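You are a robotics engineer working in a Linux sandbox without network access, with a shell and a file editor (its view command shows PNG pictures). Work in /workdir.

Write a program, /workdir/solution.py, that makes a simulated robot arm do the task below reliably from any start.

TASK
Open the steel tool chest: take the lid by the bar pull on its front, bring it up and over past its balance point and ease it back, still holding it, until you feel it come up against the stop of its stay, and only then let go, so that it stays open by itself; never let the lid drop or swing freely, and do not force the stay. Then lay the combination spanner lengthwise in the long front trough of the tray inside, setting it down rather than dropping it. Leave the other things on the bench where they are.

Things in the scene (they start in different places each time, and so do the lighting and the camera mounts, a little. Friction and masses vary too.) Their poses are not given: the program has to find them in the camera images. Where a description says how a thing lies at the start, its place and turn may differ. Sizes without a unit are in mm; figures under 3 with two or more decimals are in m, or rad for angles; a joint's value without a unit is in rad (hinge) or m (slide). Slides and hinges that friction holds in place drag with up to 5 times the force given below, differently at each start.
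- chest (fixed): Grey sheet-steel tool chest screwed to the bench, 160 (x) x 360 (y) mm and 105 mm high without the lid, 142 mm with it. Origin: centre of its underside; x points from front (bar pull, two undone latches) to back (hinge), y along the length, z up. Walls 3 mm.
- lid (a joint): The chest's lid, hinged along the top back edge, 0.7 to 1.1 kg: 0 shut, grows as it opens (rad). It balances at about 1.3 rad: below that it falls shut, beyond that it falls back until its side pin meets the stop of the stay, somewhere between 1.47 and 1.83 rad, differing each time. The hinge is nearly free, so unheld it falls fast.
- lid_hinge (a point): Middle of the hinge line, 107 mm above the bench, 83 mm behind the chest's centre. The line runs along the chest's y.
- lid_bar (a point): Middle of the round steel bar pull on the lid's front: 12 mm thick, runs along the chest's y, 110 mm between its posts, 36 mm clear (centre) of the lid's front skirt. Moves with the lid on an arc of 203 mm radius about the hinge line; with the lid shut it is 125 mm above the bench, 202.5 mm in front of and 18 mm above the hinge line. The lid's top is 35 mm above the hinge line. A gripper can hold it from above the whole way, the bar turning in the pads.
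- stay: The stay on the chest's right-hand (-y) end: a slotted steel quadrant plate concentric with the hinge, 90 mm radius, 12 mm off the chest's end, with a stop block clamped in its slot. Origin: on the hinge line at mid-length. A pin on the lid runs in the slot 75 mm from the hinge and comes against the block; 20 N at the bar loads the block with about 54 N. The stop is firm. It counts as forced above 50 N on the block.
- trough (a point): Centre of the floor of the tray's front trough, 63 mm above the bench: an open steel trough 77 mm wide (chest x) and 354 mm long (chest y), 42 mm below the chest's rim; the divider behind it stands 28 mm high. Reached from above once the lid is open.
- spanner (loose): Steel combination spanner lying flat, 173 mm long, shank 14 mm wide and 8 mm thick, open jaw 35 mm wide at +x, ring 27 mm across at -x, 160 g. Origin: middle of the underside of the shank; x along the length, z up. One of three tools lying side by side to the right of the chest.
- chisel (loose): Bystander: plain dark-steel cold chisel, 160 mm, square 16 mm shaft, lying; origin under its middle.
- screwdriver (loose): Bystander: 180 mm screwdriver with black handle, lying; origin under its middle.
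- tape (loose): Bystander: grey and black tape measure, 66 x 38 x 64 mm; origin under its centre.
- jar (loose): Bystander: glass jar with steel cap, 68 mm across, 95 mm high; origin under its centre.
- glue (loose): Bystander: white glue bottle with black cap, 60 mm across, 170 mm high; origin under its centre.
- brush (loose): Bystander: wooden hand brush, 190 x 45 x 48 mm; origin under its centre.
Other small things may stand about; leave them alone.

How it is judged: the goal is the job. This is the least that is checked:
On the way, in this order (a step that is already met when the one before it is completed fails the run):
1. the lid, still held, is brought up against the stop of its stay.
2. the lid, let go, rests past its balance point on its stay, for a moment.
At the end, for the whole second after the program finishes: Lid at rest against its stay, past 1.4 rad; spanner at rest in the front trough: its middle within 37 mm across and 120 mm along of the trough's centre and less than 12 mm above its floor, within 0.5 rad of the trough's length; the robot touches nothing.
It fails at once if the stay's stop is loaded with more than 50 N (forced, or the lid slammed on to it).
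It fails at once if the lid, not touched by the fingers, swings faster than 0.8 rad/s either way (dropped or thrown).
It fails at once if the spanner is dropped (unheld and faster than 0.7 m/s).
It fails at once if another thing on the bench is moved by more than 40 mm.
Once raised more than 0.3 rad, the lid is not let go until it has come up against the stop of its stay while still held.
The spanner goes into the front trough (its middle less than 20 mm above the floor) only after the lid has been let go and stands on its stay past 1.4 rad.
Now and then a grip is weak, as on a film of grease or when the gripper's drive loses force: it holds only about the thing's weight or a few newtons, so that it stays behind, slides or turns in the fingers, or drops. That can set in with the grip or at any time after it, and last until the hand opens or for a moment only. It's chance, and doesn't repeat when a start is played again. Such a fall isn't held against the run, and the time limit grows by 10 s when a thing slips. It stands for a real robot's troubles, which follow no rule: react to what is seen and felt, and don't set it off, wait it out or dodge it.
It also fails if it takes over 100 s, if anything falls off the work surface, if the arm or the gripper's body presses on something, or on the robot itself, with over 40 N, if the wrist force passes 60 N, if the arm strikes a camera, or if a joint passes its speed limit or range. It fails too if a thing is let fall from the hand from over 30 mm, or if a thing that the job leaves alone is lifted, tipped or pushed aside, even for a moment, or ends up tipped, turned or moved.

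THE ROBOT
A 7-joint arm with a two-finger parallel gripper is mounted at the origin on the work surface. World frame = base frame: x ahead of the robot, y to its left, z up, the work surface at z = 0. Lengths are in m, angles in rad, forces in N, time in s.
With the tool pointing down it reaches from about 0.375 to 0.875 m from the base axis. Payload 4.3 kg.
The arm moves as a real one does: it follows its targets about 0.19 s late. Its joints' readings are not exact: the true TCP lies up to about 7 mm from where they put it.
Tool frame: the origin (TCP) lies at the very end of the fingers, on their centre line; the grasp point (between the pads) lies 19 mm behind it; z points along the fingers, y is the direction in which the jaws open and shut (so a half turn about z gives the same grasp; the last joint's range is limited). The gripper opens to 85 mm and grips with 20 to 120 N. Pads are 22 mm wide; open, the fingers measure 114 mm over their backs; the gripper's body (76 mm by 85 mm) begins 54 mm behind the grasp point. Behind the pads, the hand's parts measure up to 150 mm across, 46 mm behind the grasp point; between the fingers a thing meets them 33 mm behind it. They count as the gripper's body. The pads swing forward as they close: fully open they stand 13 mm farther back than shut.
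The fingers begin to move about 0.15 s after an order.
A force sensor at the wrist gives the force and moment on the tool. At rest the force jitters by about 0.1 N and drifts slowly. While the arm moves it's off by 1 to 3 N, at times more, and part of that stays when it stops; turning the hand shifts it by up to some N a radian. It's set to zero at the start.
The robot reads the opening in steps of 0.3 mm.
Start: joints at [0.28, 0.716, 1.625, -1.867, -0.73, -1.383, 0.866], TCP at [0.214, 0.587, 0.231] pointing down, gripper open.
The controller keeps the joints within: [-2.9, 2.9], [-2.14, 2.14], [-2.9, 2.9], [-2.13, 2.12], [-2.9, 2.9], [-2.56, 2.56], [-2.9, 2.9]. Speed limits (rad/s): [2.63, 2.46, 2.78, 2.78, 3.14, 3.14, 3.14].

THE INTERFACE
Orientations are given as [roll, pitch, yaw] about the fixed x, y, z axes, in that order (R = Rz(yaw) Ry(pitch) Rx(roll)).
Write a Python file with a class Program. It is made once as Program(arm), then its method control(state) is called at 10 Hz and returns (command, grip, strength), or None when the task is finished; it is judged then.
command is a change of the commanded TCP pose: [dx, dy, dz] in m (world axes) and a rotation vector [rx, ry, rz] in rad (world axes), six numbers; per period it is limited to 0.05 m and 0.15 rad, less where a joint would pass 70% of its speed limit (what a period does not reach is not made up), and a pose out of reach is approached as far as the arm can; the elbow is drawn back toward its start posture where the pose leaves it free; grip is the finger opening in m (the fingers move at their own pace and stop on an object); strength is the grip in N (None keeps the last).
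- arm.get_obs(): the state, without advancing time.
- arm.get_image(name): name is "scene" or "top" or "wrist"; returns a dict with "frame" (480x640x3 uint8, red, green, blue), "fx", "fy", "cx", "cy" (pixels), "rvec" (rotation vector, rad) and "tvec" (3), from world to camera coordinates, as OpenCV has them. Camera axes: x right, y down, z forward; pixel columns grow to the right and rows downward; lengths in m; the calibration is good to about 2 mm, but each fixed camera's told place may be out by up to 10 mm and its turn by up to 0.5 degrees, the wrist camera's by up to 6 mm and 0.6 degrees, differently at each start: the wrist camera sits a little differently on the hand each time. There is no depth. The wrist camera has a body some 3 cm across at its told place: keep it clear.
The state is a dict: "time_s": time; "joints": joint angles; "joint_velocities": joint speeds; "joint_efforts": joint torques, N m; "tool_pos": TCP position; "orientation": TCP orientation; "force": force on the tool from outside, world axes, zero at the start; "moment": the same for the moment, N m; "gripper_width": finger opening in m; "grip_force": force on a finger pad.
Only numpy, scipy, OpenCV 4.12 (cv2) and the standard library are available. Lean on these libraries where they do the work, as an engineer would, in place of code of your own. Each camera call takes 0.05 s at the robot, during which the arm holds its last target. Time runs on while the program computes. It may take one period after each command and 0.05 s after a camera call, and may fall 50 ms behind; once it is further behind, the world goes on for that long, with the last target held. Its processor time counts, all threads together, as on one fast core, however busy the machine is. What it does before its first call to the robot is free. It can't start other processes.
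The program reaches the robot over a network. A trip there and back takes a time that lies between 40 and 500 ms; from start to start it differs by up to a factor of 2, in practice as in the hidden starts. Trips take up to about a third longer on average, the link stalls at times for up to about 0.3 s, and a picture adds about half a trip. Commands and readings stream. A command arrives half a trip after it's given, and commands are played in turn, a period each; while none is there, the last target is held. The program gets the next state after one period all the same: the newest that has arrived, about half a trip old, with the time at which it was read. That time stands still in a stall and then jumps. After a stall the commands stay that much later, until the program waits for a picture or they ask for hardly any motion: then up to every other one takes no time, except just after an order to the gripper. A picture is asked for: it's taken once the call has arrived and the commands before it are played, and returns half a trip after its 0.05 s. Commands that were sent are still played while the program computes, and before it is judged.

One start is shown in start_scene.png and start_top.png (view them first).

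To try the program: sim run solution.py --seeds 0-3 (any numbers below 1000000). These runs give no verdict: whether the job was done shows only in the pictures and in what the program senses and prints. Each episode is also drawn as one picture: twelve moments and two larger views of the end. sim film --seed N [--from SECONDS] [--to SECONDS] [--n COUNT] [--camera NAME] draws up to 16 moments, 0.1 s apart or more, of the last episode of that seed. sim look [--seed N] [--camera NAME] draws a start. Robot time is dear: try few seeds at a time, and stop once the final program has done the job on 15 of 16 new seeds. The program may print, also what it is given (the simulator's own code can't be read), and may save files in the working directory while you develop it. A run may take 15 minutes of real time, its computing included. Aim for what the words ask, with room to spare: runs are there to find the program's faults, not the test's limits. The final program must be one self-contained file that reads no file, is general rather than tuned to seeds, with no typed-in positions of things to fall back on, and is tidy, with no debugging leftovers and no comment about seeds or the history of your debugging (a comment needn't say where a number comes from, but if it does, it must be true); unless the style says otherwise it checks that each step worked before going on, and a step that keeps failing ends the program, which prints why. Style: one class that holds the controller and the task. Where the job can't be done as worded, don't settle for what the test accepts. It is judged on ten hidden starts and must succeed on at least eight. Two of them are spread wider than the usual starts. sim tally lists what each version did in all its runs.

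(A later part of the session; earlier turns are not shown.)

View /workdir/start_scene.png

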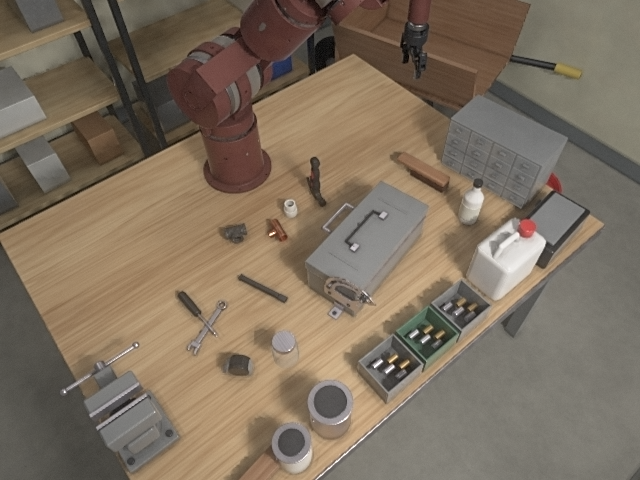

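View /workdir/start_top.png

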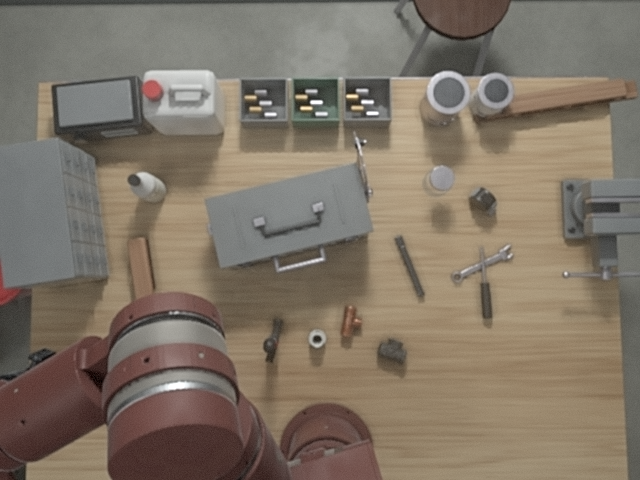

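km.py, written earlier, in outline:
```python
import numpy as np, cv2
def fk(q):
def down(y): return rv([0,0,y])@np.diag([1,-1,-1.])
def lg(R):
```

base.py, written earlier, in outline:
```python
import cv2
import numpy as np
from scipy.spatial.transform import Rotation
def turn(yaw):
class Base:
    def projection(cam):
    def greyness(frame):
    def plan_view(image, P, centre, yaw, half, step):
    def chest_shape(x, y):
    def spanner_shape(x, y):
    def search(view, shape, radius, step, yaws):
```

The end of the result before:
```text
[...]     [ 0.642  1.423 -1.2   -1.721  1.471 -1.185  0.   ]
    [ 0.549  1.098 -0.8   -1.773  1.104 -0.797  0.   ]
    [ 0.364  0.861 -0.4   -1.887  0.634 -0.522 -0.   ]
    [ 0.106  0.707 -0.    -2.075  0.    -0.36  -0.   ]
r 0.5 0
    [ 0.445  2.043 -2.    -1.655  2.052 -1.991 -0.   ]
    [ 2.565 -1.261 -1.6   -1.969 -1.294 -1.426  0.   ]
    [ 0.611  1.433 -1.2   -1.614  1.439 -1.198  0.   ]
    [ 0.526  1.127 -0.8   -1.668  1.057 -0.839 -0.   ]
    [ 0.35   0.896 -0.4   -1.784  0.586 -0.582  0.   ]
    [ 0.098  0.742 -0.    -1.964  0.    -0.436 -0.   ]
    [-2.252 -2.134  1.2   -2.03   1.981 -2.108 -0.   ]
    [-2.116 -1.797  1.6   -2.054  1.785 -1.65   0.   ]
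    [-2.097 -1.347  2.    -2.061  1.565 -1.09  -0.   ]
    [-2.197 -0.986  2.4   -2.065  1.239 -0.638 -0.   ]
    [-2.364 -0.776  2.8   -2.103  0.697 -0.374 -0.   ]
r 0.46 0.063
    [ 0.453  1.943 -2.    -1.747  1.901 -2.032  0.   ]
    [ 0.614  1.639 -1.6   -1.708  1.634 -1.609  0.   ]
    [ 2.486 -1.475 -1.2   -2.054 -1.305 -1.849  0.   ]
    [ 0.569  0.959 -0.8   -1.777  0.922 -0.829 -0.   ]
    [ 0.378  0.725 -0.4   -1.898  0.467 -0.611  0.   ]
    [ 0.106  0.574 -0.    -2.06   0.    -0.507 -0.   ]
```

```bash
cd /workdir; cat > k4.py <<'E'
from km import *
def run(way,q=Q0,show=True):
    p,R,_,_=fk(q);y=np.arctan2(R[1,0],R[0,0]);cur=np.array([np.hypot(*p[:2]),np.arctan2(p[1],p[0]),p[2],y])
    for *w,T in way:
        w=np.array(w);n=int(T*10);sm=0;ez=9
        for u in (1-np.cos(np.linspace(0,np.pi,n+1)[1:]))/2:
            c=cur+(w-cur)*u;tp=np.array([c[0]*np.cos(c[1]),c[0]*np.sin(c[1]),c[2]])
            q,s=step(q,tp,down(c[3]));sm=max(sm,s);ez=min(ez,fk(q)[3][3,2])
        cur=w
        if show:print(w,q,'err %.3f speed %.2f elbow z %.2f'%(np.linalg.norm(fk(q)[0]-tp),sm,ez))
    return q
if __name__=='__main__':
  print('probe');run([(.541,.98,.32,1.22,1.5),(.541,.98,.32,1.22,.8),(.47,.5,.3,1.55,1.2),(.5,0,.28,1.87,1.3)])
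  for rb,az in((.40,.4),(.42,0),(.55,.1)):
   for sp in ((.44,-.5),(.7,-.8),(.5,-.15)):
    print('tuck',rb,az,sp)
    run([(.38,1.22,.23,1.22,2.5),(.38,1.0,.28,1.3,.6),(rb-.02,az,.28,1.8,1.5),(rb-.02,az,.28,1.8,2),(rb,az,.2,1.8,1),(rb,az,.2,1.8,2),(rb,az,.106,1.8,2),(rb,az,.106,1.8,3),(rb+.06,az,.23,1.8,4),(rb+.22,az,.29,1.8,5),(rb+.22,az,.29,1.8,20),
     (rb+.2,az,.36,1.8,1),(*sp,.3,0,2.5),(*sp,.2,0,3),(*sp,.2,1,2),(*sp,0,1,3),(*sp,0,1,3),(*sp,.25,1,2),(rb+.08,az,.25,1.8,2),(rb+.08,az,.063,1.8,3)])
E
python3 k4.py
```

```text
probe
[0.541 0.98  0.32  1.22 ] [-0.267  0.522  1.993 -1.968 -0.478 -1.424  0.637] err 0.000 speed 0.31 elbow z 0.71
[0.541 0.98  0.32  1.22 ] [-0.266  0.528  1.997 -1.968 -0.482 -1.428  0.643] err 0.000 speed 0.00 elbow z 0.77
[0.47 0.5  0.3  1.55] [-1.181  0.185  2.303 -2.13  -0.151 -1.14  -0.357] err 0.000 speed 1.80 elbow z 0.72
[0.5  0.   0.28 1.87] [-1.358  0.388  2.021 -2.128 -0.372 -1.214 -1.04 ] err 0.000 speed 0.43 elbow z 0.80
tuck 0.4 0.4 (0.44, -0.5)
[0.38 1.22 0.23 1.22] [ 1.266  0.13   0.092 -2.13  -0.015 -0.882  0.147] err 0.000 speed 1.26 elbow z 0.71
[0.38 1.   0.28 1.3 ] [ 1.113  0.081  0.017 -2.033 -0.002 -1.027 -0.17 ] err 0.000 speed 0.36 elbow z 0.85
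[0.38 0.4  0.28 1.8 ] [ 0.692  0.13  -0.178 -1.985  0.027 -1.028 -1.298] err 0.000 speed 0.54 elbow z 0.85
[0.38 0.4  0.28 1.8 ] [ 0.692  0.13  -0.178 -1.985  0.027 -1.028 -1.298] err 0.000 speed 0.00 elbow z 0.85
[0.4 0.4 0.2 1.8] [ 0.659  0.28  -0.163 -2.053  0.062 -0.813 -1.34 ] err 0.000 speed 0.15 elbow z 0.84
[0.4 0.4 0.2 1.8] [ 0.659  0.28  -0.163 -2.053  0.062 -0.813 -1.34 ] err 0.000 speed 0.00 elbow z 0.84
[0.4   0.4   0.106 1.8  ] [ 0.657  0.467 -0.173 -2.13   0.147 -0.556 -1.423] err 0.000 speed 0.09 elbow z 0.81
[0.4   0.4   0.106 1.8  ] [ 0.657  0.467 -0.173 -2.13   0.147 -0.556 -1.423] err 0.000 speed 0.00 elbow z 0.81
[0.46 0.4  0.23 1.8 ] [ 0.502  0.294  0.005 -1.915 -0.002 -0.933 -1.292] err 0.000 speed 0.08 elbow z 0.81
[0.62 0.4  0.29 1.8 ] [-0.406  0.465  1.303 -1.735 -0.465 -1.305 -0.802] err 0.000 speed 0.17 elbow z 0.79
[0.62 0.4  0.29 1.8 ] [-0.61   0.885  1.962 -1.82  -0.806 -1.701 -0.396] err 0.000 speed 0.15 elbow z 0.64
[0.6  0.4  0.36 1.8 ] [-0.657  0.826  2.088 -1.752 -0.718 -1.808 -0.391] err 0.000 speed 0.09 elbow z 0.64
[ 0.44 -0.5   0.3   0.  ] [-2.628  0.088  2.794 -2.13  -0.034 -1.094  0.183] err 0.000 speed 1.79 elbow z 0.67
[ 0.44 -0.5   0.2   0.  ] [-2.838 -0.195  2.9   -2.13   0.075 -0.834  0.016] err 0.034 speed 0.15 elbow z 0.85
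[ 0.44 -0.5   0.2   1.  ] [-2.838 -0.195  2.9   -2.13   0.075 -0.834 -0.984] err 0.034 speed 0.36 elbow z 0.85
[ 0.44 -0.5   0.    1.  ] [-2.043 -0.471  1.042 -2.111 -0.046 -1.146 -0.386] err 0.545 speed 29.08 elbow z 0.72
[ 0.44 -0.5   0.    1.  ] [-0.39   0.69   0.002 -2.13  -0.003 -0.321 -1.386] err 0.000 speed 26.30 elbow z 0.74
[ 0.44 -0.5   0.25  1.  ] [-0.413  0.227  0.028 -1.943 -0.008 -0.971 -1.381] err 0.000 speed 0.24 elbow z 0.75
[0.48 0.4  0.25 1.8 ] [ 0.088  0.206  0.505 -1.974 -0.119 -0.99  -1.15 ] err 0.000 speed 0.22 elbow z 0.84
[0.48  0.4   0.063 1.8  ] [ 0.265  0.532  0.305 -2.13  -0.311 -0.521 -0.999] err 0.000 speed 0.13 elbow z 0.78
tuck 0.4 0.4 (0.7, -0.8)
[0.38 1.22 0.23 1.22] [ 1.266  0.13   0.092 -2.13  -0.015 -0.882  0.147] err 0.000 speed 1.26 elbow z 0.71
[0.38 1.   0.28 1.3 ] [ 1.113  0.081  0.017 -2.033 -0.002 -1.027 -0.17 ] err 0.000 speed 0.36 elbow z 0.85
[0.38 0.4  0.28 1.8 ] [ 0.692  0.13  -0.178 -1.985  0.027 -1.028 -1.298] err 0.000 speed 0.54 elbow z 0.85
[0.38 0.4  0.28 1.8 ] [ 0.692  0.13  -0.178 -1.985  0.027 -1.028 -1.298] err 0.000 speed 0.00 elbow z 0.85
[0.4 0.4 0.2 1.8] [ 0.659  0.28  -0.163 -2.053  0.062 -0.813 -1.34 ] err 0.000 speed 0.15 elbow z 0.84
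[0.4 0.4 0.2 1.8] [ 0.659  0.28  -0.163 -2.053  0.062 -0.813 -1.34 ] err 0.000 speed 0.00 elbow z 0.84
[0.4   0.4   0.106 1.8  ] [ 0.657  0.467 -0.173 -2.13   0.147 -0.556 -1.423] err 0.000 speed 0.09 elbow z 0.81
[0.4   0.4   0.106 1.8  ] [ 0.657  0.467 -0.173 -2.13   0.147 -0.556 -1.423] err 0.000 speed 0.00 elbow z 0.81
[0.46 0.4  0.23 1.8 ] [ 0.502  0.294  0.005 -1.915 -0.002 -0.933 -1.292] err 0.000 speed 0.08 elbow z 0.81
[0.62 0.4  0.29 1.8 ] [-0.406  0.465  1.303 -1.735 -0.465 -1.305 -0.802] err 0.000 speed 0.17 elbow z 0.79
[0.62 0.4  0.29 1.8 ] [-0.61   0.885  1.962 -1.82  -0.806 -1.701 -0.396] err 0.000 speed 0.15 elbow z 0.64
[0.6  0.4  0.36 1.8 ] [-0.657  0.826  2.088 -1.752 -0.718 -1.808 -0.391] err 0.000 speed 0.09 elbow z 0.64
[ 0.7 -0.8  0.3  0. ] [-1.61   0.806  1.638 -1.521 -0.808 -1.653 -0.029] err 0.000 speed 0.34 elbow z 0.65
[ 0.7 -0.8  0.2  0. ] [-1.524  0.789  1.35  -1.628 -0.783 -1.374 -0.07 ] err 0.000 speed 0.06 elbow z 0.68
[ 0.7 -0.8  0.2  1. ] [-1.605  0.908  1.566 -1.663 -0.911 -1.51  -0.964] err 0.000 speed 0.32 elbow z 0.63
[ 0.7 -0.8  0.   1. ] [-1.495  1.095  1.248 -1.756 -1.129 -1.201 -0.902] err 0.000 speed 0.09 elbow z 0.55
[ 0.7 -0.8  0.   1. ] [-1.477  1.074  1.211 -1.749 -1.104 -1.171 -0.916] err 0.000 speed 0.02 elbow z 0.55
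[ 0.7  -0.8   0.25  1.  ] [-1.603  0.836  1.575 -1.595 -0.836 -1.558 -1.011] err 0.000 speed 0.14 elbow z 0.56
[0.48 0.4  0.25 1.8 ] [-0.522  0.129  1.259 -2.13  -0.148 -0.977 -0.983] err 0.000 speed 1.70 elbow z 0.66
[0.48  0.4   0.063 1.8  ] [ 0.265  0.532  0.305 -2.13  -0.311 -0.521 -0.999] err 0.000 speed 0.29 elbow z 0.78
tuck 0.4 0.4 (0.5, -0.15)
[0.38 1.22 0.23 1.22] [ 1.266  0.13   0.092 -2.13  -0.015 -0.882  0.147] err 0.000 speed 1.26 elbow z 0.71
[0.38 1.   0.28 1.3 ] [ 1.113  0.081  0.017 -2.033 -0.002 -1.027 -0.17 ] err 0.000 speed 0.36 elbow z 0.85
[0.38 0.4  0.28 1.8 ] [ 0.692  0.13  -0.178 -1.985  0.027 -1.028 -1.298] err 0.000 speed 0.54 elbow z 0.85
[0.38 0.4  0.28 1.8 ] [ 0.692  0.13  -0.178 -1.985  0.027 -1.028 -1.298] err 0.000 speed 0.00 elbow z 0.85
[0.4 0.4 0.2 1.8] [ 0.659  0.28  -0.163 -2.053  0.062 -0.813 -1.34 ] err 0.000 speed 0.15 elbow z 0.84
[0.4 0.4 0.2 1.8] [ 0.659  0.28  -0.163 -2.053  0.062 -0.813 -1.34 ] err 0.000 speed 0.00 elbow z 0.84
[0.4   0.4   0.106 1.8  ] [ 0.657  0.467 -0.173 -2.13   0.147 -0.556 -1.423] err 0.000 speed 0.09 elbow z 0.81
[0.4   0.4   0.106 1.8  ] [ 0.657  0.467 -0.173 -2.13   0.147 -0.556 -1.423] err 0.000 speed 0.00 elbow z 0.81
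[0.46 0.4  0.23 1.8 ] [ 0.502  0.294  0.005 -1.915 -0.002 -0.933 -1.292] err 0.000 speed 0.08 elbow z 0.81
[0.62 0.4  0.29 1.8 ] [-0.406  0.465  1.303 -1.735 -0.465 -1.305 -0.802] err 0.000 speed 0.17 elbow z 0.79
[0.62 0.4  0.29 1.8 ] [-0.61   0.885  1.962 -1.82  -0.806 -1.701 -0.396] err 0.000 speed 0.15 elbow z 0.64
[0.6  0.4  0.36 1.8 ] [-0.657  0.826  2.088 -1.752 -0.718 -1.808 -0.391] err 0.000 speed 0.09 elbow z 0.64
[ 0.5  -0.15  0.3   0.  ] [-1.469  0.65   2.203 -2.11  -0.513 -1.47   0.903] err 0.000 speed 0.37 elbow z 0.67
[ 0.5  -0.15  0.2   0.  ] [-0.866  0.273  1.044 -2.13  -0.303 -0.895  0.355] err 0.000 speed 0.61 elbow z 0.73
[ 0.5  -0.15  0.2   1.  ] [-0.866  0.273  1.044 -2.13  -0.303 -0.895 -0.645] err 0.000 speed 0.36 elbow z 0.83
[ 0.5  -0.15  0.    1.  ] [-0.314  0.675  0.329 -2.128 -0.523 -0.416 -0.569] err 0.000 speed 0.22 elbow z 0.74
[ 0.5  -0.15  0.    1.  ] [-0.314  0.675  0.329 -2.128 -0.523 -0.416 -0.569] err 0.000 speed 0.00 elbow z 0.74
[ 0.5  -0.15  0.25  1.  ] [-0.537  0.229  0.605 -1.951 -0.154 -1.006 -0.862] err 0.000 speed 0.21 elbow z 0.74
[0.48 0.4  0.25 1.8 ] [-0.239  0.156  0.903 -2.067 -0.147 -0.983 -1.06 ] err 0.000 speed 0.13 elbow z 0.84
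[0.48  0.4   0.063 1.8  ] [ 0.265  0.532  0.305 -2.13  -0.311 -0.521 -0.999] err 0.000 speed 0.29 elbow z 0.78
tuck 0.42 0 (0.44, -0.5)
[0.38 1.22 0.23 1.22] [ 1.266  0.13   0.092 -2.13  -0.015 -0.882  0.147] err 0.000 speed 1.26 elbow z 0.71
[0.38 1.   0.28 1.3 ] [ 1.113  0.081  0.017 -2.033 -0.002 -1.027 -0.17 ] err 0.000 speed 0.36 elbow z 0.85
[0.4  0.   0.28 1.8 ] [ 0.319  0.183 -0.223 -1.928  0.047 -1.036 -1.724] err 0.000 speed 0.75 elbow z 0.85
[0.4  0.   0.28 1.8 ] [ 0.202  0.146 -0.089 -1.962  0.015 -1.034 -1.694] err 0.000 speed 0.05 elbow z 0.85
[0.42 0.   0.2  1.8 ] [ 0.175  0.288 -0.071 -2.03   0.028 -0.824 -1.712] err 0.000 speed 0.15 elbow z 0.84
[0.42 0.   0.2  1.8 ] [ 0.175  0.288 -0.071 -2.03   0.028 -0.824 -1.712] err 0.000 speed 0.00 elbow z 0.84
[0.42  0.    0.106 1.8  ] [ 0.162  0.455 -0.058 -2.121  0.047 -0.566 -1.73 ] err 0.000 speed 0.09 elbow z 0.81
[0.42  0.    0.106 1.8  ] [ 0.162  0.455 -0.058 -2.121  0.047 -0.566 -1.73 ] err 0.000 speed 0.00 elbow z 0.81
[0.48 0.   0.23 1.8 ] [-0.036  0.289  0.173 -1.912 -0.061 -0.945 -1.635] err 0.000 speed 0.08 elbow z 0.81
[0.64 0.   0.29 1.8 ] [-0.858  0.571  1.46  -1.706 -0.577 -1.397 -1.108] err 0.000 speed 0.17 elbow z 0.75
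[0.64 0.   0.29 1.8 ] [-0.965  0.948  1.971 -1.761 -0.869 -1.773 -0.799] err 0.000 speed 0.14 elbow z 0.62
[0.62 0.   0.36 1.8 ] [-0.999  0.893  2.093 -1.696 -0.789 -1.883 -0.786] err 0.000 speed 0.09 elbow z 0.62
[ 0.44 -0.5   0.3   0.  ] [-2.628  0.088  2.794 -2.13  -0.034 -1.094  0.183] err 0.000 speed 2.38 elbow z 0.64
[ 0.44 -0.5   0.2   0.  ] [-2.838 -0.195  2.9   -2.13   0.075 -0.834  0.016] err 0.034 speed 0.15 elbow z 0.85
[ 0.44 -0.5   0.2   1.  ] [-2.838 -0.195  2.9   -2.13   0.075 -0.834 -0.984] err 0.034 speed 0.36 elbow z 0.85
[ 0.44 -0.5   0.    1.  ] [-2.043 -0.472  1.04  -2.11  -0.041 -1.148 -0.389] err 0.544 speed 29.08 elbow z 0.72
[ 0.44 -0.5   0.    1.  ] [-2.722 -2.14   1.227 -2.13   1.932 -2.129 -2.507] err 0.021 speed 27.36 elbow z 0.14
[ 0.44 -0.5   0.25  1.  ] [-2.9   -1.709  0.844 -1.944  1.421 -2.296 -2.707] err 0.000 speed 0.39 elbow z 0.13
[0.5  0.   0.25 1.8 ] [-2.48  -1.747  0.779 -1.78   1.608 -2.377 -2.829] err 0.000 speed 0.18 elbow z 0.31
[0.5   0.    0.063 1.8  ] [-2.376 -2.098  0.968 -1.984  1.926 -2.28  -2.718] err 0.000 speed 0.11 elbow z 0.15
tuck 0.42 0 (0.7, -0.8)
[0.38 1.22 0.23 1.22] [ 1.266  0.13   0.092 -2.13  -0.015 -0.882  0.147] err 0.000 speed 1.26 elbow z 0.71
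[0.38 1.   0.28 1.3 ] [ 1.113  0.081  0.017 -2.033 -0.002 -1.027 -0.17 ] err 0.000 speed 0.36 elbow z 0.85
[0.4  0.   0.28 1.8 ] [ 0.319  0.183 -0.223 -1.928  0.047 -1.036 -1.724] err 0.000 speed 0.75 elbow z 0.85
[0.4  0.   0.28 1.8 ] [ 0.202  0.146 -0.089 -1.962  0.015 -1.034 -1.694] err 0.000 speed 0.05 elbow z 0.85
[0.42 0.   0.2  1.8 ] [ 0.175  0.288 -0.071 -2.03   0.028 -0.824 -1.712] err 0.000 speed 0.15 elbow z 0.84
[0.42 0.   0.2  1.8 ] [ 0.175  0.288 -0.071 -2.03   0.028 -0.824 -1.712] err 0.000 speed 0.00 elbow z 0.84
[0.42  0.    0.106 1.8  ] [ 0.162  0.455 -0.058 -2.121  0.047 -0.566 -1.73 ] err 0.000 speed 0.09 elbow z 0.81
[0.42  0.    0.106 1.8  ] [ 0.162  0.455 -0.058 -2.121  0.047 -0.566 -1.73 ] err 0.000 speed 0.00 elbow z 0.81
[0.48 0.   0.23 1.8 ] [-0.036  0.289  0.173 -1.912 -0.061 -0.945 -1.635] err 0.000 speed 0.08 elbow z 0.81
[0.64 0.   0.29 1.8 ] [-0.858  0.571  1.46  -1.706 -0.577 -1.397 -1.108] err 0.000 speed 0.17 elbow z 0.75
[0.64 0.   0.29 1.8 ] [-0.965  0.948  1.971 -1.761 -0.869 -1.773 -0.799] err 0.000 speed 0.14 elbow z 0.62
[0.62 0.   0.36 1.8 ] [-0.999  0.893  2.093 -1.696 -0.789 -1.883 -0.786] err 0.000 speed 0.09 elbow z 0.62
[ 0.7 -0.8  0.3  0. ] [-1.61   0.806  1.636 -1.521 -0.807 -1.653 -0.03 ] err 0.000 speed 0.22 elbow z 0.63
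[ 0.7 -0.8  0.2  0. ] [-1.524  0.788  1.349 -1.628 -0.783 -1.374 -0.07 ] err 0.000 speed 0.06 elbow z 0.68
[ 0.7 -0.8  0.2  1. ] [-1.605  0.908  1.566 -1.663 -0.911 -1.51  -0.964] err 0.000 speed 0.32 elbow z 0.63
[ 0.7 -0.8  0.   1. ] [-1.495  1.095  1.248 -1.756 -1.129 -1.201 -0.902] err 0.000 speed 0.09 elbow z 0.55
[ 0.7 -0.8  0.   1. ] [-1.477  1.074  1.211 -1.749 -1.104 -1.171 -0.916] err 0.000 speed 0.02 elbow z 0.55
[ 0.7  -0.8   0.25  1.  ] [-1.603  0.836  1.575 -1.595 -0.836 -1.558 -1.011] err 0.000 speed 0.14 elbow z 0.56
[0.5  0.   0.25 1.8 ] [-1.108  0.209  1.548 -2.13  -0.246 -1.02  -1.23 ] err 0.000 speed 1.72 elbow z 0.66
[0.5   0.    0.063 1.8  ] [-0.254  0.539  0.454 -2.13  -0.436 -0.562 -1.282] err 0.000 speed 0.33 elbow z 0.78
tuck 0.42 0 (0.5, -0.15)
[0.38 1.22 0.23 1.22] [ 1.266  0.13   0.092 -2.13  -0.015 -0.882  0.147] err 0.000 speed 1.26 elbow z 0.71
[0.38 1.   0.28 1.3 ] [ 1.113  0.081  0.017 -2.033 -0.002 -1.027 -0.17 ] err 0.000 speed 0.36 elbow z 0.85
[0.4  0.   0.28 1.8 ] [ 0.319  0.183 -0.223 -1.928  0.047 -1.036 -1.724] err 0.000 speed 0.75 elbow z 0.85
[0.4  0.   0.28 1.8 ] [ 0.202  0.146 -0.089 -1.962  0.015 -1.034 -1.694] err 0.000 speed 0.05 elbow z 0.85
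[0.42 0.   0.2  1.8 ] [ 0.175  0.288 -0.071 -2.03   0.028 -0.824 -1.712] err 0.000 speed 0.15 elbow z 0.84
[0.42 0.   0.2  1.8 ] [ 0.175  0.288 -0.071 -2.03   0.028 -0.824 -1.712] err 0.000 speed 0.00 elbow z 0.84
[0.42  0.    0.106 1.8  ] [ 0.162  0.455 -0.058 -2.121  0.047 -0.566 -1.73 ] err 0.000 speed 0.09 elbow z 0.81
[0.42  0.    0.106 1.8  ] [ 0.162  0.455 -0.058 -2.121  0.047 -0.566 -1.73 ] err 0.000 speed 0.00 elbow z 0.81
[0.48 0.   0.23 1.8 ] [-0.036  0.289  0.173 -1.912 -0.061 -0.945 -1.635] err 0.000 speed 0.08 elbow z 0.81
[0.64 0.   0.29 1.8 ] [-0.858  0.571  1.46  -1.706 -0.577 -1.397 -1.108] err 0.000 speed 0.17 elbow z 0.75
[0.64 0.   0.29 1.8 ] [-0.965  0.948  1.971 -1.761 -0.869 -1.773 -0.799] err 0.000 speed 0.14 elbow z 0.62
[0.62 0.   0.36 1.8 ] [-0.999  0.893  2.093 -1.696 -0.789 -1.883 -0.786] err 0.000 speed 0.09 elbow z 0.62
[ 0.5  -0.15  0.3   0.  ] [-1.478  0.623  2.191 -2.108 -0.499 -1.446  0.881] err 0.000 speed 0.48 elbow z 0.64
[ 0.5  -0.15  0.2   0.  ] [-0.866  0.273  1.044 -2.13  -0.303 -0.895  0.355] err 0.000 speed 0.61 elbow z 0.74
[ 0.5  -0.15  0.2   1.  ] [-0.866  0.273  1.044 -2.13  -0.303 -0.895 -0.645] err 0.000 speed 0.36 elbow z 0.83
[ 0.5  -0.15  0.    1.  ] [-0.314  0.675  0.329 -2.128 -0.523 -0.416 -0.569] err 0.000 speed 0.22 elbow z 0.74
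[ 0.5  -0.15  0.    1.  ] [-0.314  0.675  0.329 -2.128 -0.523 -0.416 -0.569] err 0.000 speed 0.00 elbow z 0.74
[ 0.5  -0.15  0.25  1.  ] [-0.537  0.229  0.605 -1.951 -0.154 -1.006 -0.862] err 0.000 speed 0.21 elbow z 0.74
[0.5  0.   0.25 1.8 ] [-0.548  0.208  0.803 -1.999 -0.177 -1.004 -1.46 ] err 0.000 speed 0.22 elbow z 0.84
[0.5   0.    0.063 1.8  ] [-0.254  0.539  0.454 -2.13  -0.436 -0.562 -1.282] err 0.000 speed 0.22 elbow z 0.78
tuck 0.55 0.1 (0.44, -0.5)
[0.38 1.22 0.23 1.22] [ 1.266  0.13   0.092 -2.13  -0.015 -0.882  0.147] err 0.000 speed 1.26 elbow z 0.71
[0.38 1.   0.28 1.3 ] [ 1.113  0.081  0.017 -2.033 -0.002 -1.027 -0.17 ] err 0.000 speed 0.36 elbow z 0.85
[0.53 0.1  0.28 1.8 ] [ 0.088  0.333  0.139 -1.699 -0.05  -1.113 -1.559] err 0.000 speed 0.67 elbow z 0.83
[0.53 0.1  0.28 1.8 ] [-0.373  0.242  0.721 -1.858 -0.178 -1.106 -1.387] err 0.000 speed 0.15 elbow z 0.83
[0.55 0.1  0.2  1.8 ] [-0.44   0.373  0.839 -1.958 -0.338 -0.956 -1.236] err 0.000 speed 0.13 elbow z 0.81
[0.55 0.1  0.2  1.8 ] [-0.483  0.374  0.897 -1.972 -0.356 -0.96  -1.211] err 0.000 speed 0.02 elbow z 0.81
[0.55  0.1   0.106 1.8  ] [-0.408  0.525  0.804 -2.061 -0.541 -0.776 -1.071] err 0.000 speed 0.07 elbow z 0.77
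[0.55  0.1   0.106 1.8  ] [-0.408  0.525  0.804 -2.061 -0.541 -0.776 -1.071] err 0.000 speed 0.00 elbow z 0.77
[0.61 0.1  0.23 1.8 ] [-0.741  0.537  1.354 -1.868 -0.565 -1.206 -0.998] err 0.000 speed 0.14 elbow z 0.76
[0.77 0.1  0.29 1.8 ] [-0.557  0.956  1.627 -1.251 -0.992 -1.797 -1.02 ] err 0.000 speed 0.12 elbow z 0.61
[0.77 0.1  0.29 1.8 ] [-0.555  0.952  1.619 -1.25  -0.986 -1.792 -1.023] err 0.000 speed 0.01 elbow z 0.61
[0.75 0.1  0.36 1.8 ] [-0.571  0.876  1.679 -1.197 -0.933 -1.887 -1.03 ] err 0.000 speed 0.07 elbow z 0.61
[ 0.44 -0.5   0.3   0.  ] [-2.628  0.088  2.794 -2.13  -0.034 -1.094  0.183] err 0.000 speed 1.62 elbow z 0.65
[ 0.44 -0.5   0.2   0.  ] [-2.838 -0.195  2.9   -2.13   0.075 -0.834  0.016] err 0.034 speed 0.15 elbow z 0.85
[ 0.44 -0.5   0.2   1.  ] [-2.838 -0.195  2.9   -2.13   0.075 -0.834 -0.984] err 0.034 speed 0.36 elbow z 0.85
[ 0.44 -0.5   0.    1.  ] [-2.043 -0.472  1.039 -2.109 -0.04  -1.149 -0.391] err 0.544 speed 29.08 elbow z 0.72
[ 0.44 -0.5   0.    1.  ] [-2.722 -2.14   1.227 -2.13   1.932 -2.129 -2.507] err 0.021 speed 23.23 elbow z 0.14
[ 0.44 -0.5   0.25  1.  ] [-2.9   -1.709  0.844 -1.944  1.421 -2.296 -2.707] err 0.000 speed 0.39 elbow z 0.13
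[0.63 0.1  0.25 1.8 ] [-2.31  -1.577  1.084 -1.459  1.637 -2.054 -2.41 ] err 0.000 speed 0.26 elbow z 0.33
[0.63  0.1   0.063 1.8  ] [-2.111 -1.316  1.907 -1.682  1.339 -1.218 -2.366] err 0.000 speed 0.16 elbow z 0.41
tuck 0.55 0.1 (0.7, -0.8)
[0.38 1.22 0.23 1.22] [ 1.266  0.13   0.092 -2.13  -0.015 -0.882  0.147] err 0.000 speed 1.26 elbow z 0.71
[0.38 1.   0.28 1.3 ] [ 1.113  0.081  0.017 -2.033 -0.002 -1.027 -0.17 ] err 0.000 speed 0.36 elbow z 0.85
[0.53 0.1  0.28 1.8 ] [ 0.088  0.333  0.139 -1.699 -0.05  -1.113 -1.559] err 0.000 speed 0.67 elbow z 0.83
[0.53 0.1  0.28 1.8 ] [-0.373  0.242  0.721 -1.858 -0.178 -1.106 -1.387] err 0.000 speed 0.15 elbow z 0.83
[0.55 0.1  0.2  1.8 ] [-0.44   0.373  0.839 -1.958 -0.338 -0.956 -1.236] err 0.000 speed 0.13 elbow z 0.81
[0.55 0.1  0.2  1.8 ] [-0.483  0.374  0.897 -1.972 -0.356 -0.96  -1.211] err 0.000 speed 0.02 elbow z 0.81
[0.55  0.1   0.106 1.8  ] [-0.408  0.525  0.804 -2.061 -0.541 -0.776 -1.071] err 0.000 speed 0.07 elbow z 0.77
[0.55  0.1   0.106 1.8  ] [-0.408  0.525  0.804 -2.061 -0.541 -0.776 -1.071] err 0.000 speed 0.00 elbow z 0.77
[0.61 0.1  0.23 1.8 ] [-0.741  0.537  1.354 -1.868 -0.565 -1.206 -0.998] err 0.000 speed 0.14 elbow z 0.76
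[0.77 0.1  0.29 1.8 ] [-0.557  0.956  1.627 -1.251 -0.992 -1.797 -1.02 ] err 0.000 speed 0.12 elbow z 0.61
[0.77 0.1  0.29 1.8 ] [-0.555  0.952  1.619 -1.25  -0.986 -1.792 -1.023] err 0.000 speed 0.01 elbow z 0.61
[0.75 0.1  0.36 1.8 ] [-0.571  0.876  1.679 -1.197 -0.933 -1.887 -1.03 ] err 0.000 speed 0.07 elbow z 0.61
[ 0.7 -0.8  0.3  0. ] [-1.553  0.712  1.457 -1.494 -0.707 -1.555 -0.118] err 0.000 speed 0.34 elbow z 0.65
[ 0.7 -0.8  0.2  0. ] [-1.509  0.774  1.317 -1.621 -0.765 -1.358 -0.086] err 0.000 speed 0.04 elbow z 0.69
[ 0.7 -0.8  0.2  1. ] [-1.603  0.904  1.56  -1.662 -0.907 -1.506 -0.967] err 0.000 speed 0.31 elbow z 0.63
[ 0.7 -0.8  0.   1. ] [-1.495  1.095  1.247 -1.756 -1.129 -1.201 -0.902] err 0.000 speed 0.09 elbow z 0.55
[ 0.7 -0.8  0.   1. ] [-1.477  1.074  1.211 -1.749 -1.104 -1.171 -0.916] err 0.000 speed 0.02 elbow z 0.55
[ 0.7  -0.8   0.25  1.  ] [-1.603  0.836  1.575 -1.595 -0.836 -1.558 -1.011] err 0.000 speed 0.14 elbow z 0.56
[0.63 0.1  0.25 1.8 ] [-0.881  0.896  1.864 -1.848 -0.846 -1.617 -0.712] err 0.000 speed 0.31 elbow z 0.64
[0.63  0.1   0.063 1.8  ] [-0.811  1.148  1.633 -2.015 -1.161 -1.445 -0.609] err 0.000 speed 0.07 elbow z 0.53
tuck 0.55 0.1 (0.5, -0.15)
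[0.38 1.22 0.23 1.22] [ 1.266  0.13   0.092 -2.13  -0.015 -0.882  0.147] err 0.000 speed 1.26 elbow z 0.71
[0.38 1.   0.28 1.3 ] [ 1.113  0.081  0.017 -2.033 -0.002 -1.027 -0.17 ] err 0.000 speed 0.36 elbow z 0.85
[0.53 0.1  0.28 1.8 ] [ 0.088  0.333  0.139 -1.699 -0.05  -1.113 -1.559] err 0.000 speed 0.67 elbow z 0.83
[0.53 0.1  0.28 1.8 ] [-0.373  0.242  0.721 -1.858 -0.178 -1.106 -1.387] err 0.000 speed 0.15 elbow z 0.83
[0.55 0.1  0.2  1.8 ] [-0.44   0.373  0.839 -1.958 -0.338 -0.956 -1.236] err 0.000 speed 0.13 elbow z 0.81
[0.55 0.1  0.2  1.8 ] [-0.483  0.374  0.897 -1.972 -0.356 -0.96  -1.211] err 0.000 speed 0.02 elbow z 0.81
[0.55  0.1   0.106 1.8  ] [-0.408  0.525  0.804 -2.061 -0.541 -0.776 -1.071] err 0.000 speed 0.07 elbow z 0.77
[0.55  0.1   0.106 1.8  ] [-0.408  0.525  0.804 -2.061 -0.541 -0.776 -1.071] err 0.000 speed 0.00 elbow z 0.77
[0.61 0.1  0.23 1.8 ] [-0.741  0.537  1.354 -1.868 -0.565 -1.206 -0.998] err 0.000 speed 0.14 elbow z 0.76
[0.77 0.1  0.29 1.8 ] [-0.557  0.956  1.627 -1.251 -0.992 -1.797 -1.02 ] err 0.000 speed 0.12 elbow z 0.61
[0.77 0.1  0.29 1.8 ] [-0.555  0.952  1.619 -1.25  -0.986 -1.792 -1.023] err 0.000 speed 0.01 elbow z 0.61
[0.75 0.1  0.36 1.8 ] [-0.571  0.876  1.679 -1.197 -0.933 -1.887 -1.03 ] err 0.000 speed 0.07 elbow z 0.61
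[ 0.5  -0.15  0.3   0.  ] [-1.559  0.332  2.053 -2.087 -0.311 -1.229  0.624] err 0.000 speed 0.48 elbow z 0.65
[ 0.5  -0.15  0.2   0.  ] [-0.866  0.273  1.044 -2.13  -0.303 -0.895  0.355] err 0.000 speed 0.46 elbow z 0.81
[ 0.5  -0.15  0.2   1.  ] [-0.866  0.273  1.044 -2.13  -0.303 -0.895 -0.645] err 0.000 speed 0.36 elbow z 0.83
[ 0.5  -0.15  0.    1.  ] [-0.314  0.675  0.329 -2.128 -0.523 -0.416 -0.569] err 0.000 speed 0.22 elbow z 0.74
[ 0.5  -0.15  0.    1.  ] [-0.314  0.675  0.329 -2.128 -0.523 -0.416 -0.569] err 0.000 speed 0.00 elbow z 0.74
[ 0.5  -0.15  0.25  1.  ] [-0.537  0.229  0.605 -1.951 -0.154 -1.006 -0.862] err 0.000 speed 0.21 elbow z 0.74
[0.63 0.1  0.25 1.8 ] [-0.666  0.529  1.261 -1.763 -0.531 -1.249 -1.067] err 0.000 speed 0.25 elbow z 0.77
[0.63  0.1   0.063 1.8  ] [-0.729  0.95   1.396 -1.99  -1.036 -1.196 -0.699] err 0.000 speed 0.14 elbow z 0.61
```

```bash
cd /workdir; cat > t2.py <<'E'
from base import *
import pickle,glob
B=Base();rows=[]
for f,sp in (('data/p1_113340368.pkl',(.553,-.237,-1.745)),('data/p1_114655707.pkl',(.523,-.252,-2.09))):
    log,pics=pickle.load(open(f,'rb'))
    cam=pics[7][1];P=B.projection(cam);g=B.greyness(cam['frame'])
    c=np.array([sp[0],sp[1],.008])
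    b,a=B.search(B.plan_view(g,P,c,sp[2],(.14,.14),.001),B.spanner_shape,.102,.001,np.arange(-.15,.15,.01))
    _,sc,_,(i,j)=cv2.minMaxLoc(b);c=c+turn(sp[2])@[(i-140)*.001,(j-140)*.001,0];y=sp[2]+a[j,i];print(c,y,sc)
    v=B.plan_view(cam['frame'][...,::-1],P,c,y,(.11,.04),.00025).copy()
    for k in range(0,881,40):cv2.line(v,(k,0),(k,320),(255,0,0) if k!=440 else (0,0,255))
    for k in range(0,321,40):cv2.line(v,(0,k),(880,k),(255,0,0) if k!=160 else (0,0,255))
    rgb=cam['frame'].astype(np.float32);ch=(rgb[...,0]-rgb[...,2])/(rgb[...,0]+rgb[...,2]+1)
    chv=cv2.cvtColor(np.clip((ch+.1)*550,0,255).astype(np.uint8),8)
    fi=cv2.resize(pics[1][1]['frame'][270:380,110:460,::-1],(881,277),interpolation=cv2.INTER_CUBIC)
    rows.append(np.vstack([v,cv2.resize(chv,(881,660)),fi]))
cv2.imwrite('m.png',np.hstack(rows))
E
python3 t2.py
```

View /workdir/m.png

```text
[ 0.5631953  -0.23676351  0.008     ] -1.765 0.7334871888160706
[ 0.52076785 -0.24381358  0.008     ] -2.1199999999999997 0.6355031728744507
```

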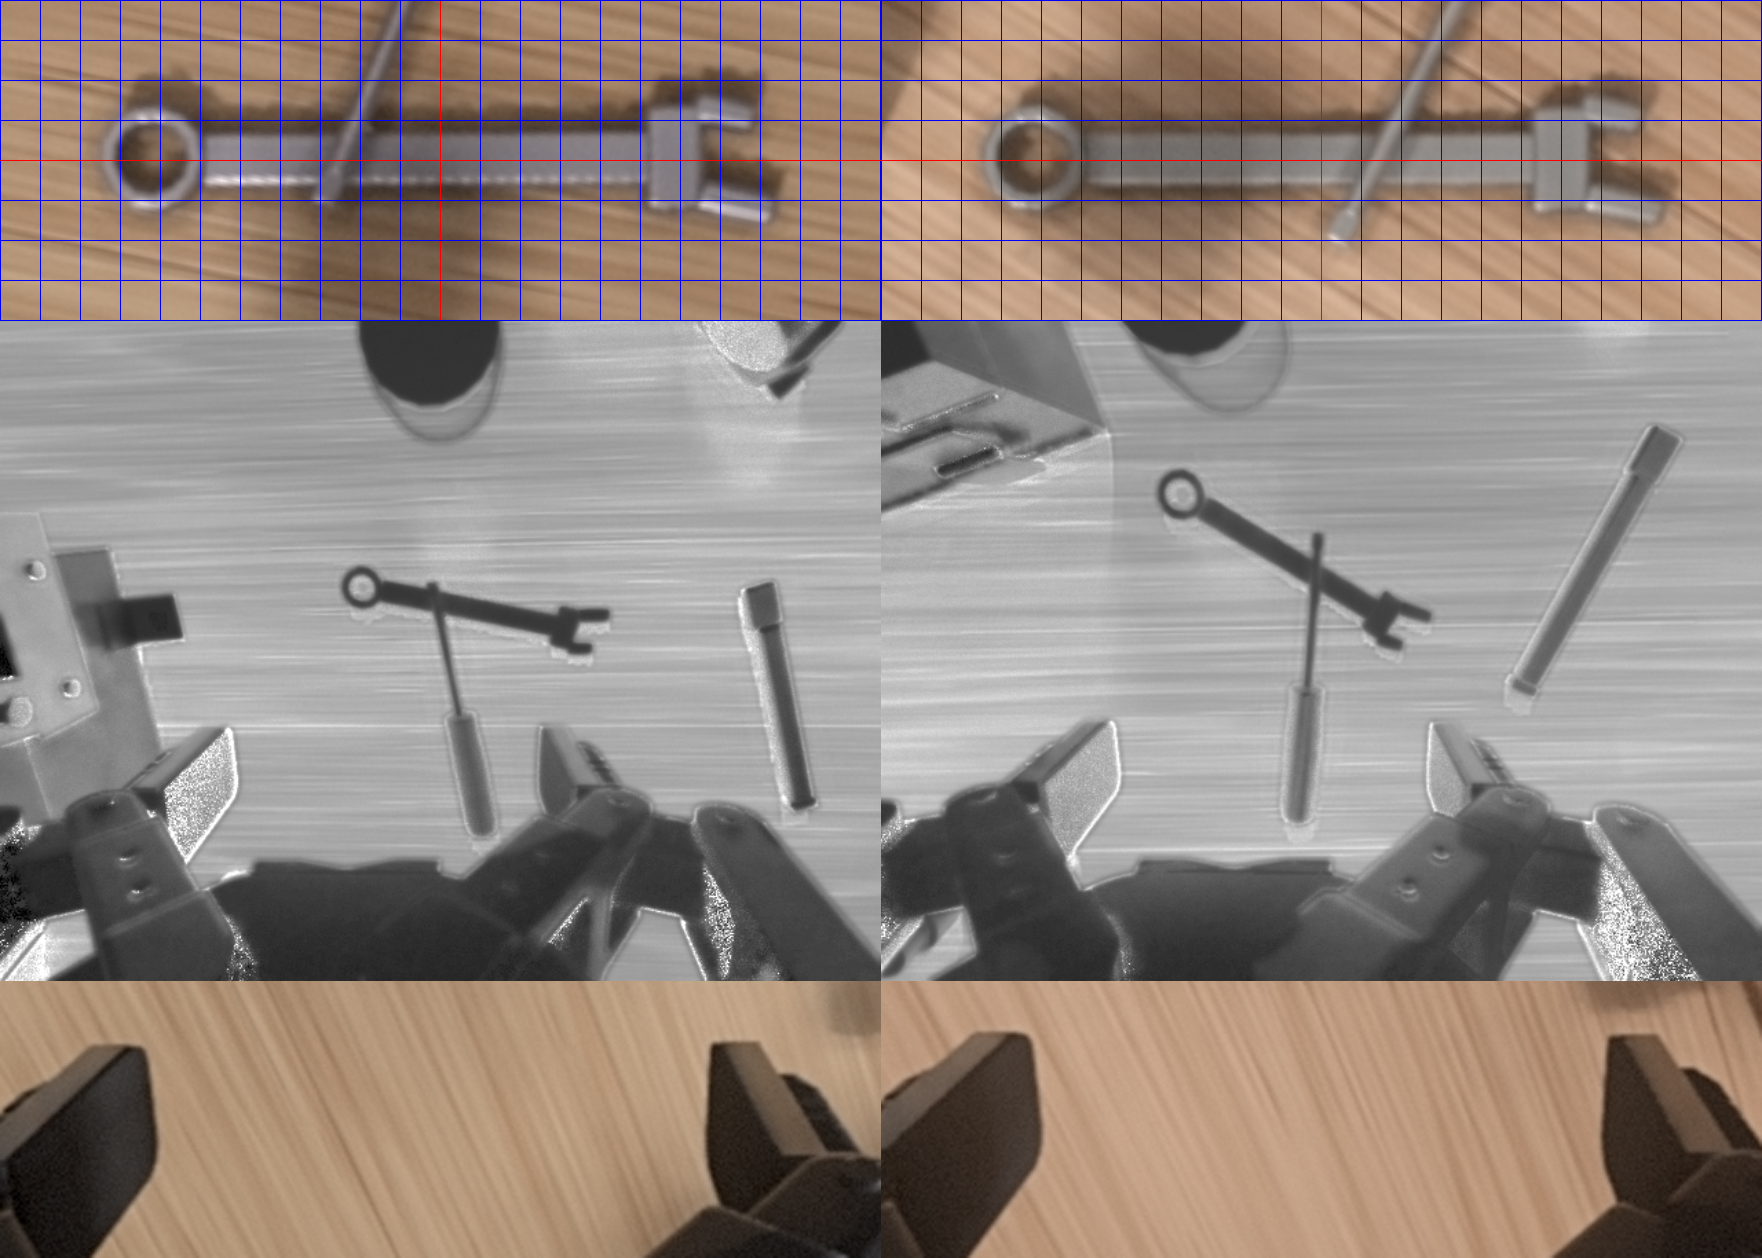

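```bash
cd /workdir; cat > t3.py <<'E'
from base import *
import pickle,glob,itertools
from scipy import ndimage,optimize
np.set_printoptions(suppress=True,precision=4,linewidth=150)
B=Base()
def sample(im,P,X):
    h=X@P[:,:3].T+P[:,3]; return ndimage.map_coordinates(im,[h[...,1]/h[...,2],h[...,0]/h[...,2]],order=1,cval=np.nan)
def edges(L,n=20):
    L=np.array(L,float); return np.linspace(L[:,0],L[:,1],n).reshape(-1,3),np.tile(L[:,2],(n,1))
def con(im,P,X,N): return np.nan_to_num(sample(im,P,X-N)-sample(im,P,X+N)).mean(-1)
def fingers(cam,st):
    R=Rotation.from_euler('xyz',st['orientation']).as_matrix();w=st['gripper_width']/2
    X,N=edges([e for s in(-1,1) for e in(((.011,s*(w+.001),-.013),(.011,s*(w+.006),-.013),(1,0,0)),((.009,s*w,-.013),(-.005,s*w,-.013),(0,-s,0)))],8)
    im=-np.log(cv2.GaussianBlur(cam['frame'][...,0].astype(np.float32),(0,0),1)+60);P=B.projection(cam)
    f=lambda d:-con(im,P,(X+d[...,None,:]/1000)@R.T+st['tool_pos'],N@R.T*.0006)
    G=np.array(list(itertools.product(np.arange(-8,8.1,1),repeat=3)));d=G[np.argmin(f(G))]
    r=optimize.minimize(f,d,method='Nelder-Mead',options=dict(initial_simplex=d+np.r_[np.zeros((1,3)),np.eye(3)]*.7,xatol=.05))
    print('fingers',r.x,r.fun);return Rotation.from_rotvec(cam['rvec']).as_matrix()@R@r.x/1000
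for f in glob.glob('data/p0*'):
    d=pickle.load(open(f,'rb'));fingers(d['wrist'],d['st'])
for f,c in (('data/p1_113340368.pkl',(.506,.168,.06)),('data/p1_114655707.pkl',(.618,.04,.3))):
    log,pics=pickle.load(open(f,'rb'));sh=fingers(pics[1][1],pics[1][2]);V=[]
    for k in (3,4,5,6):
        cam=dict(pics[k][1]);cam['tvec']=cam['tvec']+sh;g=B.greyness(cam['frame']);g[285:,:190]=np.nan;g[285:,375:]=np.nan;g[380:]=np.nan
        if k==5:g[275:]=np.nan
        V.append((cv2.GaussianBlur(g,(0,0),1.),B.projection(cam)))
    def U(x,y): return ((abs(x)<.006)&(abs(y)<.061))|((abs(abs(y)-.055)<.005)&(x>0)&(x<.025)),(x>-.02)&(x<.025)&(abs(y)<.075)
    b0=np.r_[c[:2],0]+turn(c[2])@[-.1195,0,.125]
    b,a=B.search(B.plan_view(np.nan_to_num(V[0][0]),V[0][1],b0,c[2],(.12,.12),.001),U,.08,.001,np.arange(-.1,.1,.01))
    _,sc,_,(i,j)=cv2.minMaxLoc(b);b0=b0+turn(c[2])@[(i-120)*.001,(j-120)*.001,0];y0=c[2]+a[j,i];print(b0,y0,sc)
    def cost(p,V,w):
        fr,bk,po=.036+p[4]/1000,.2025+p[5]/1000,.055+p[6]/1000
        L=[((s*.006,-.045,0),(s*.006,.045,0),(s,0,0)) for s in(-1,1)]+[((.009,t*po+s*.005,0),(.024,t*po+s*.005,0),(0,s,0)) for s in(-1,1) for t in(-1,1)]
        L+=[((fr,-.045,.017),(fr,.045,.017),(-1,0,0)),((bk,-.15,.017),(bk,.15,.017),(1,0,0))]*2
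        X,N=edges(L);R=turn(y0+p[3]/100)
        return -np.mean([con(g,P,X@R.T+b0+p[:3]/1000,N@R.T*w) for g,P in V])
    p=np.zeros(7)
    for w in(.004,.002,.001,.001):
        r=optimize.minimize(cost,p,args=(V[:3],w),method='Nelder-Mead',options=dict(initial_simplex=p+np.r_[np.zeros((1,7)),np.eye(7)]*2,maxfev=3000));p=r.x;print(p,r.fun)
    for v in V[:3]:
        p=np.zeros(4)
        for w in(.004,.0015):
            r=optimize.minimize(lambda p:cost(np.r_[p,0,0,0],[v],w),p,method='Nelder-Mead',options=dict(initial_simplex=p+np.r_[np.zeros((1,4)),np.eye(4)]*2));p=r.x
        print('single',p,r.fun)
E
python3 t3.py
```

```text
fingers [-3.3681 -3.8005 -2.6263] -0.4763011336326599
fingers [-3.9882  2.1523 -3.778 ] -0.5602638721466064
fingers [0.2604 0.1933 3.0827] -0.4872841536998749
[0.3916 0.1621 0.125 ] 0.08999999999999994 0.7577094435691833
[-0.1462 -0.0357 -0.0429  0.5125 -1.9383 -0.4276 -0.141 ] -0.7199084162712097
[-0.2634 -0.254   0.3197  0.1284 -1.2928 -1.0001 -0.1737] -0.518575131893158
[-0.1836 -0.4345  0.0662  0.1553 -1.2478 -1.1143 -0.0225] -0.2991795241832733
[-0.2973 -0.6426 -0.4934  0.1708 -1.143  -0.6737  0.1085] -0.2992814779281616
single [-0.9054 -0.4119  0.6865  0.3893] -0.42513367533683777
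single [-1.2586 -0.6882 -0.881   0.5236] -0.5107618570327759
single [-0.6466 -1.365   0.0304  0.5117] -0.3205423057079315
fingers [2.8325 2.0395 0.7545] -0.4488993287086487
[0.4965 0.0181 0.125 ] 0.29999999999999993 0.7131250500679016
[-1.3542  1.1637  3.0545  2.3939 -3.2058 -1.9422 -0.8577] -0.6162786483764648
[-1.3009 -0.5064 -1.7397  1.1427  0.3974  0.9527  0.3842] -0.44742870330810547
[-1.3312 -0.5316 -1.2687  1.2984  0.1048  0.8577  0.3483] -0.2604430317878723
[-1.3384 -0.5318 -1.2618  1.2975  0.1101  0.8601  0.3475] -0.2604433596134186
single [-0.5777 -0.1472 -0.4574  1.1904] -0.4275016784667969
single [-1.9299 -0.2644 -0.371   1.2623] -0.36777886748313904
single [-1.3113  0.0437 -1.2502  1.1037] -0.32826918363571167
```

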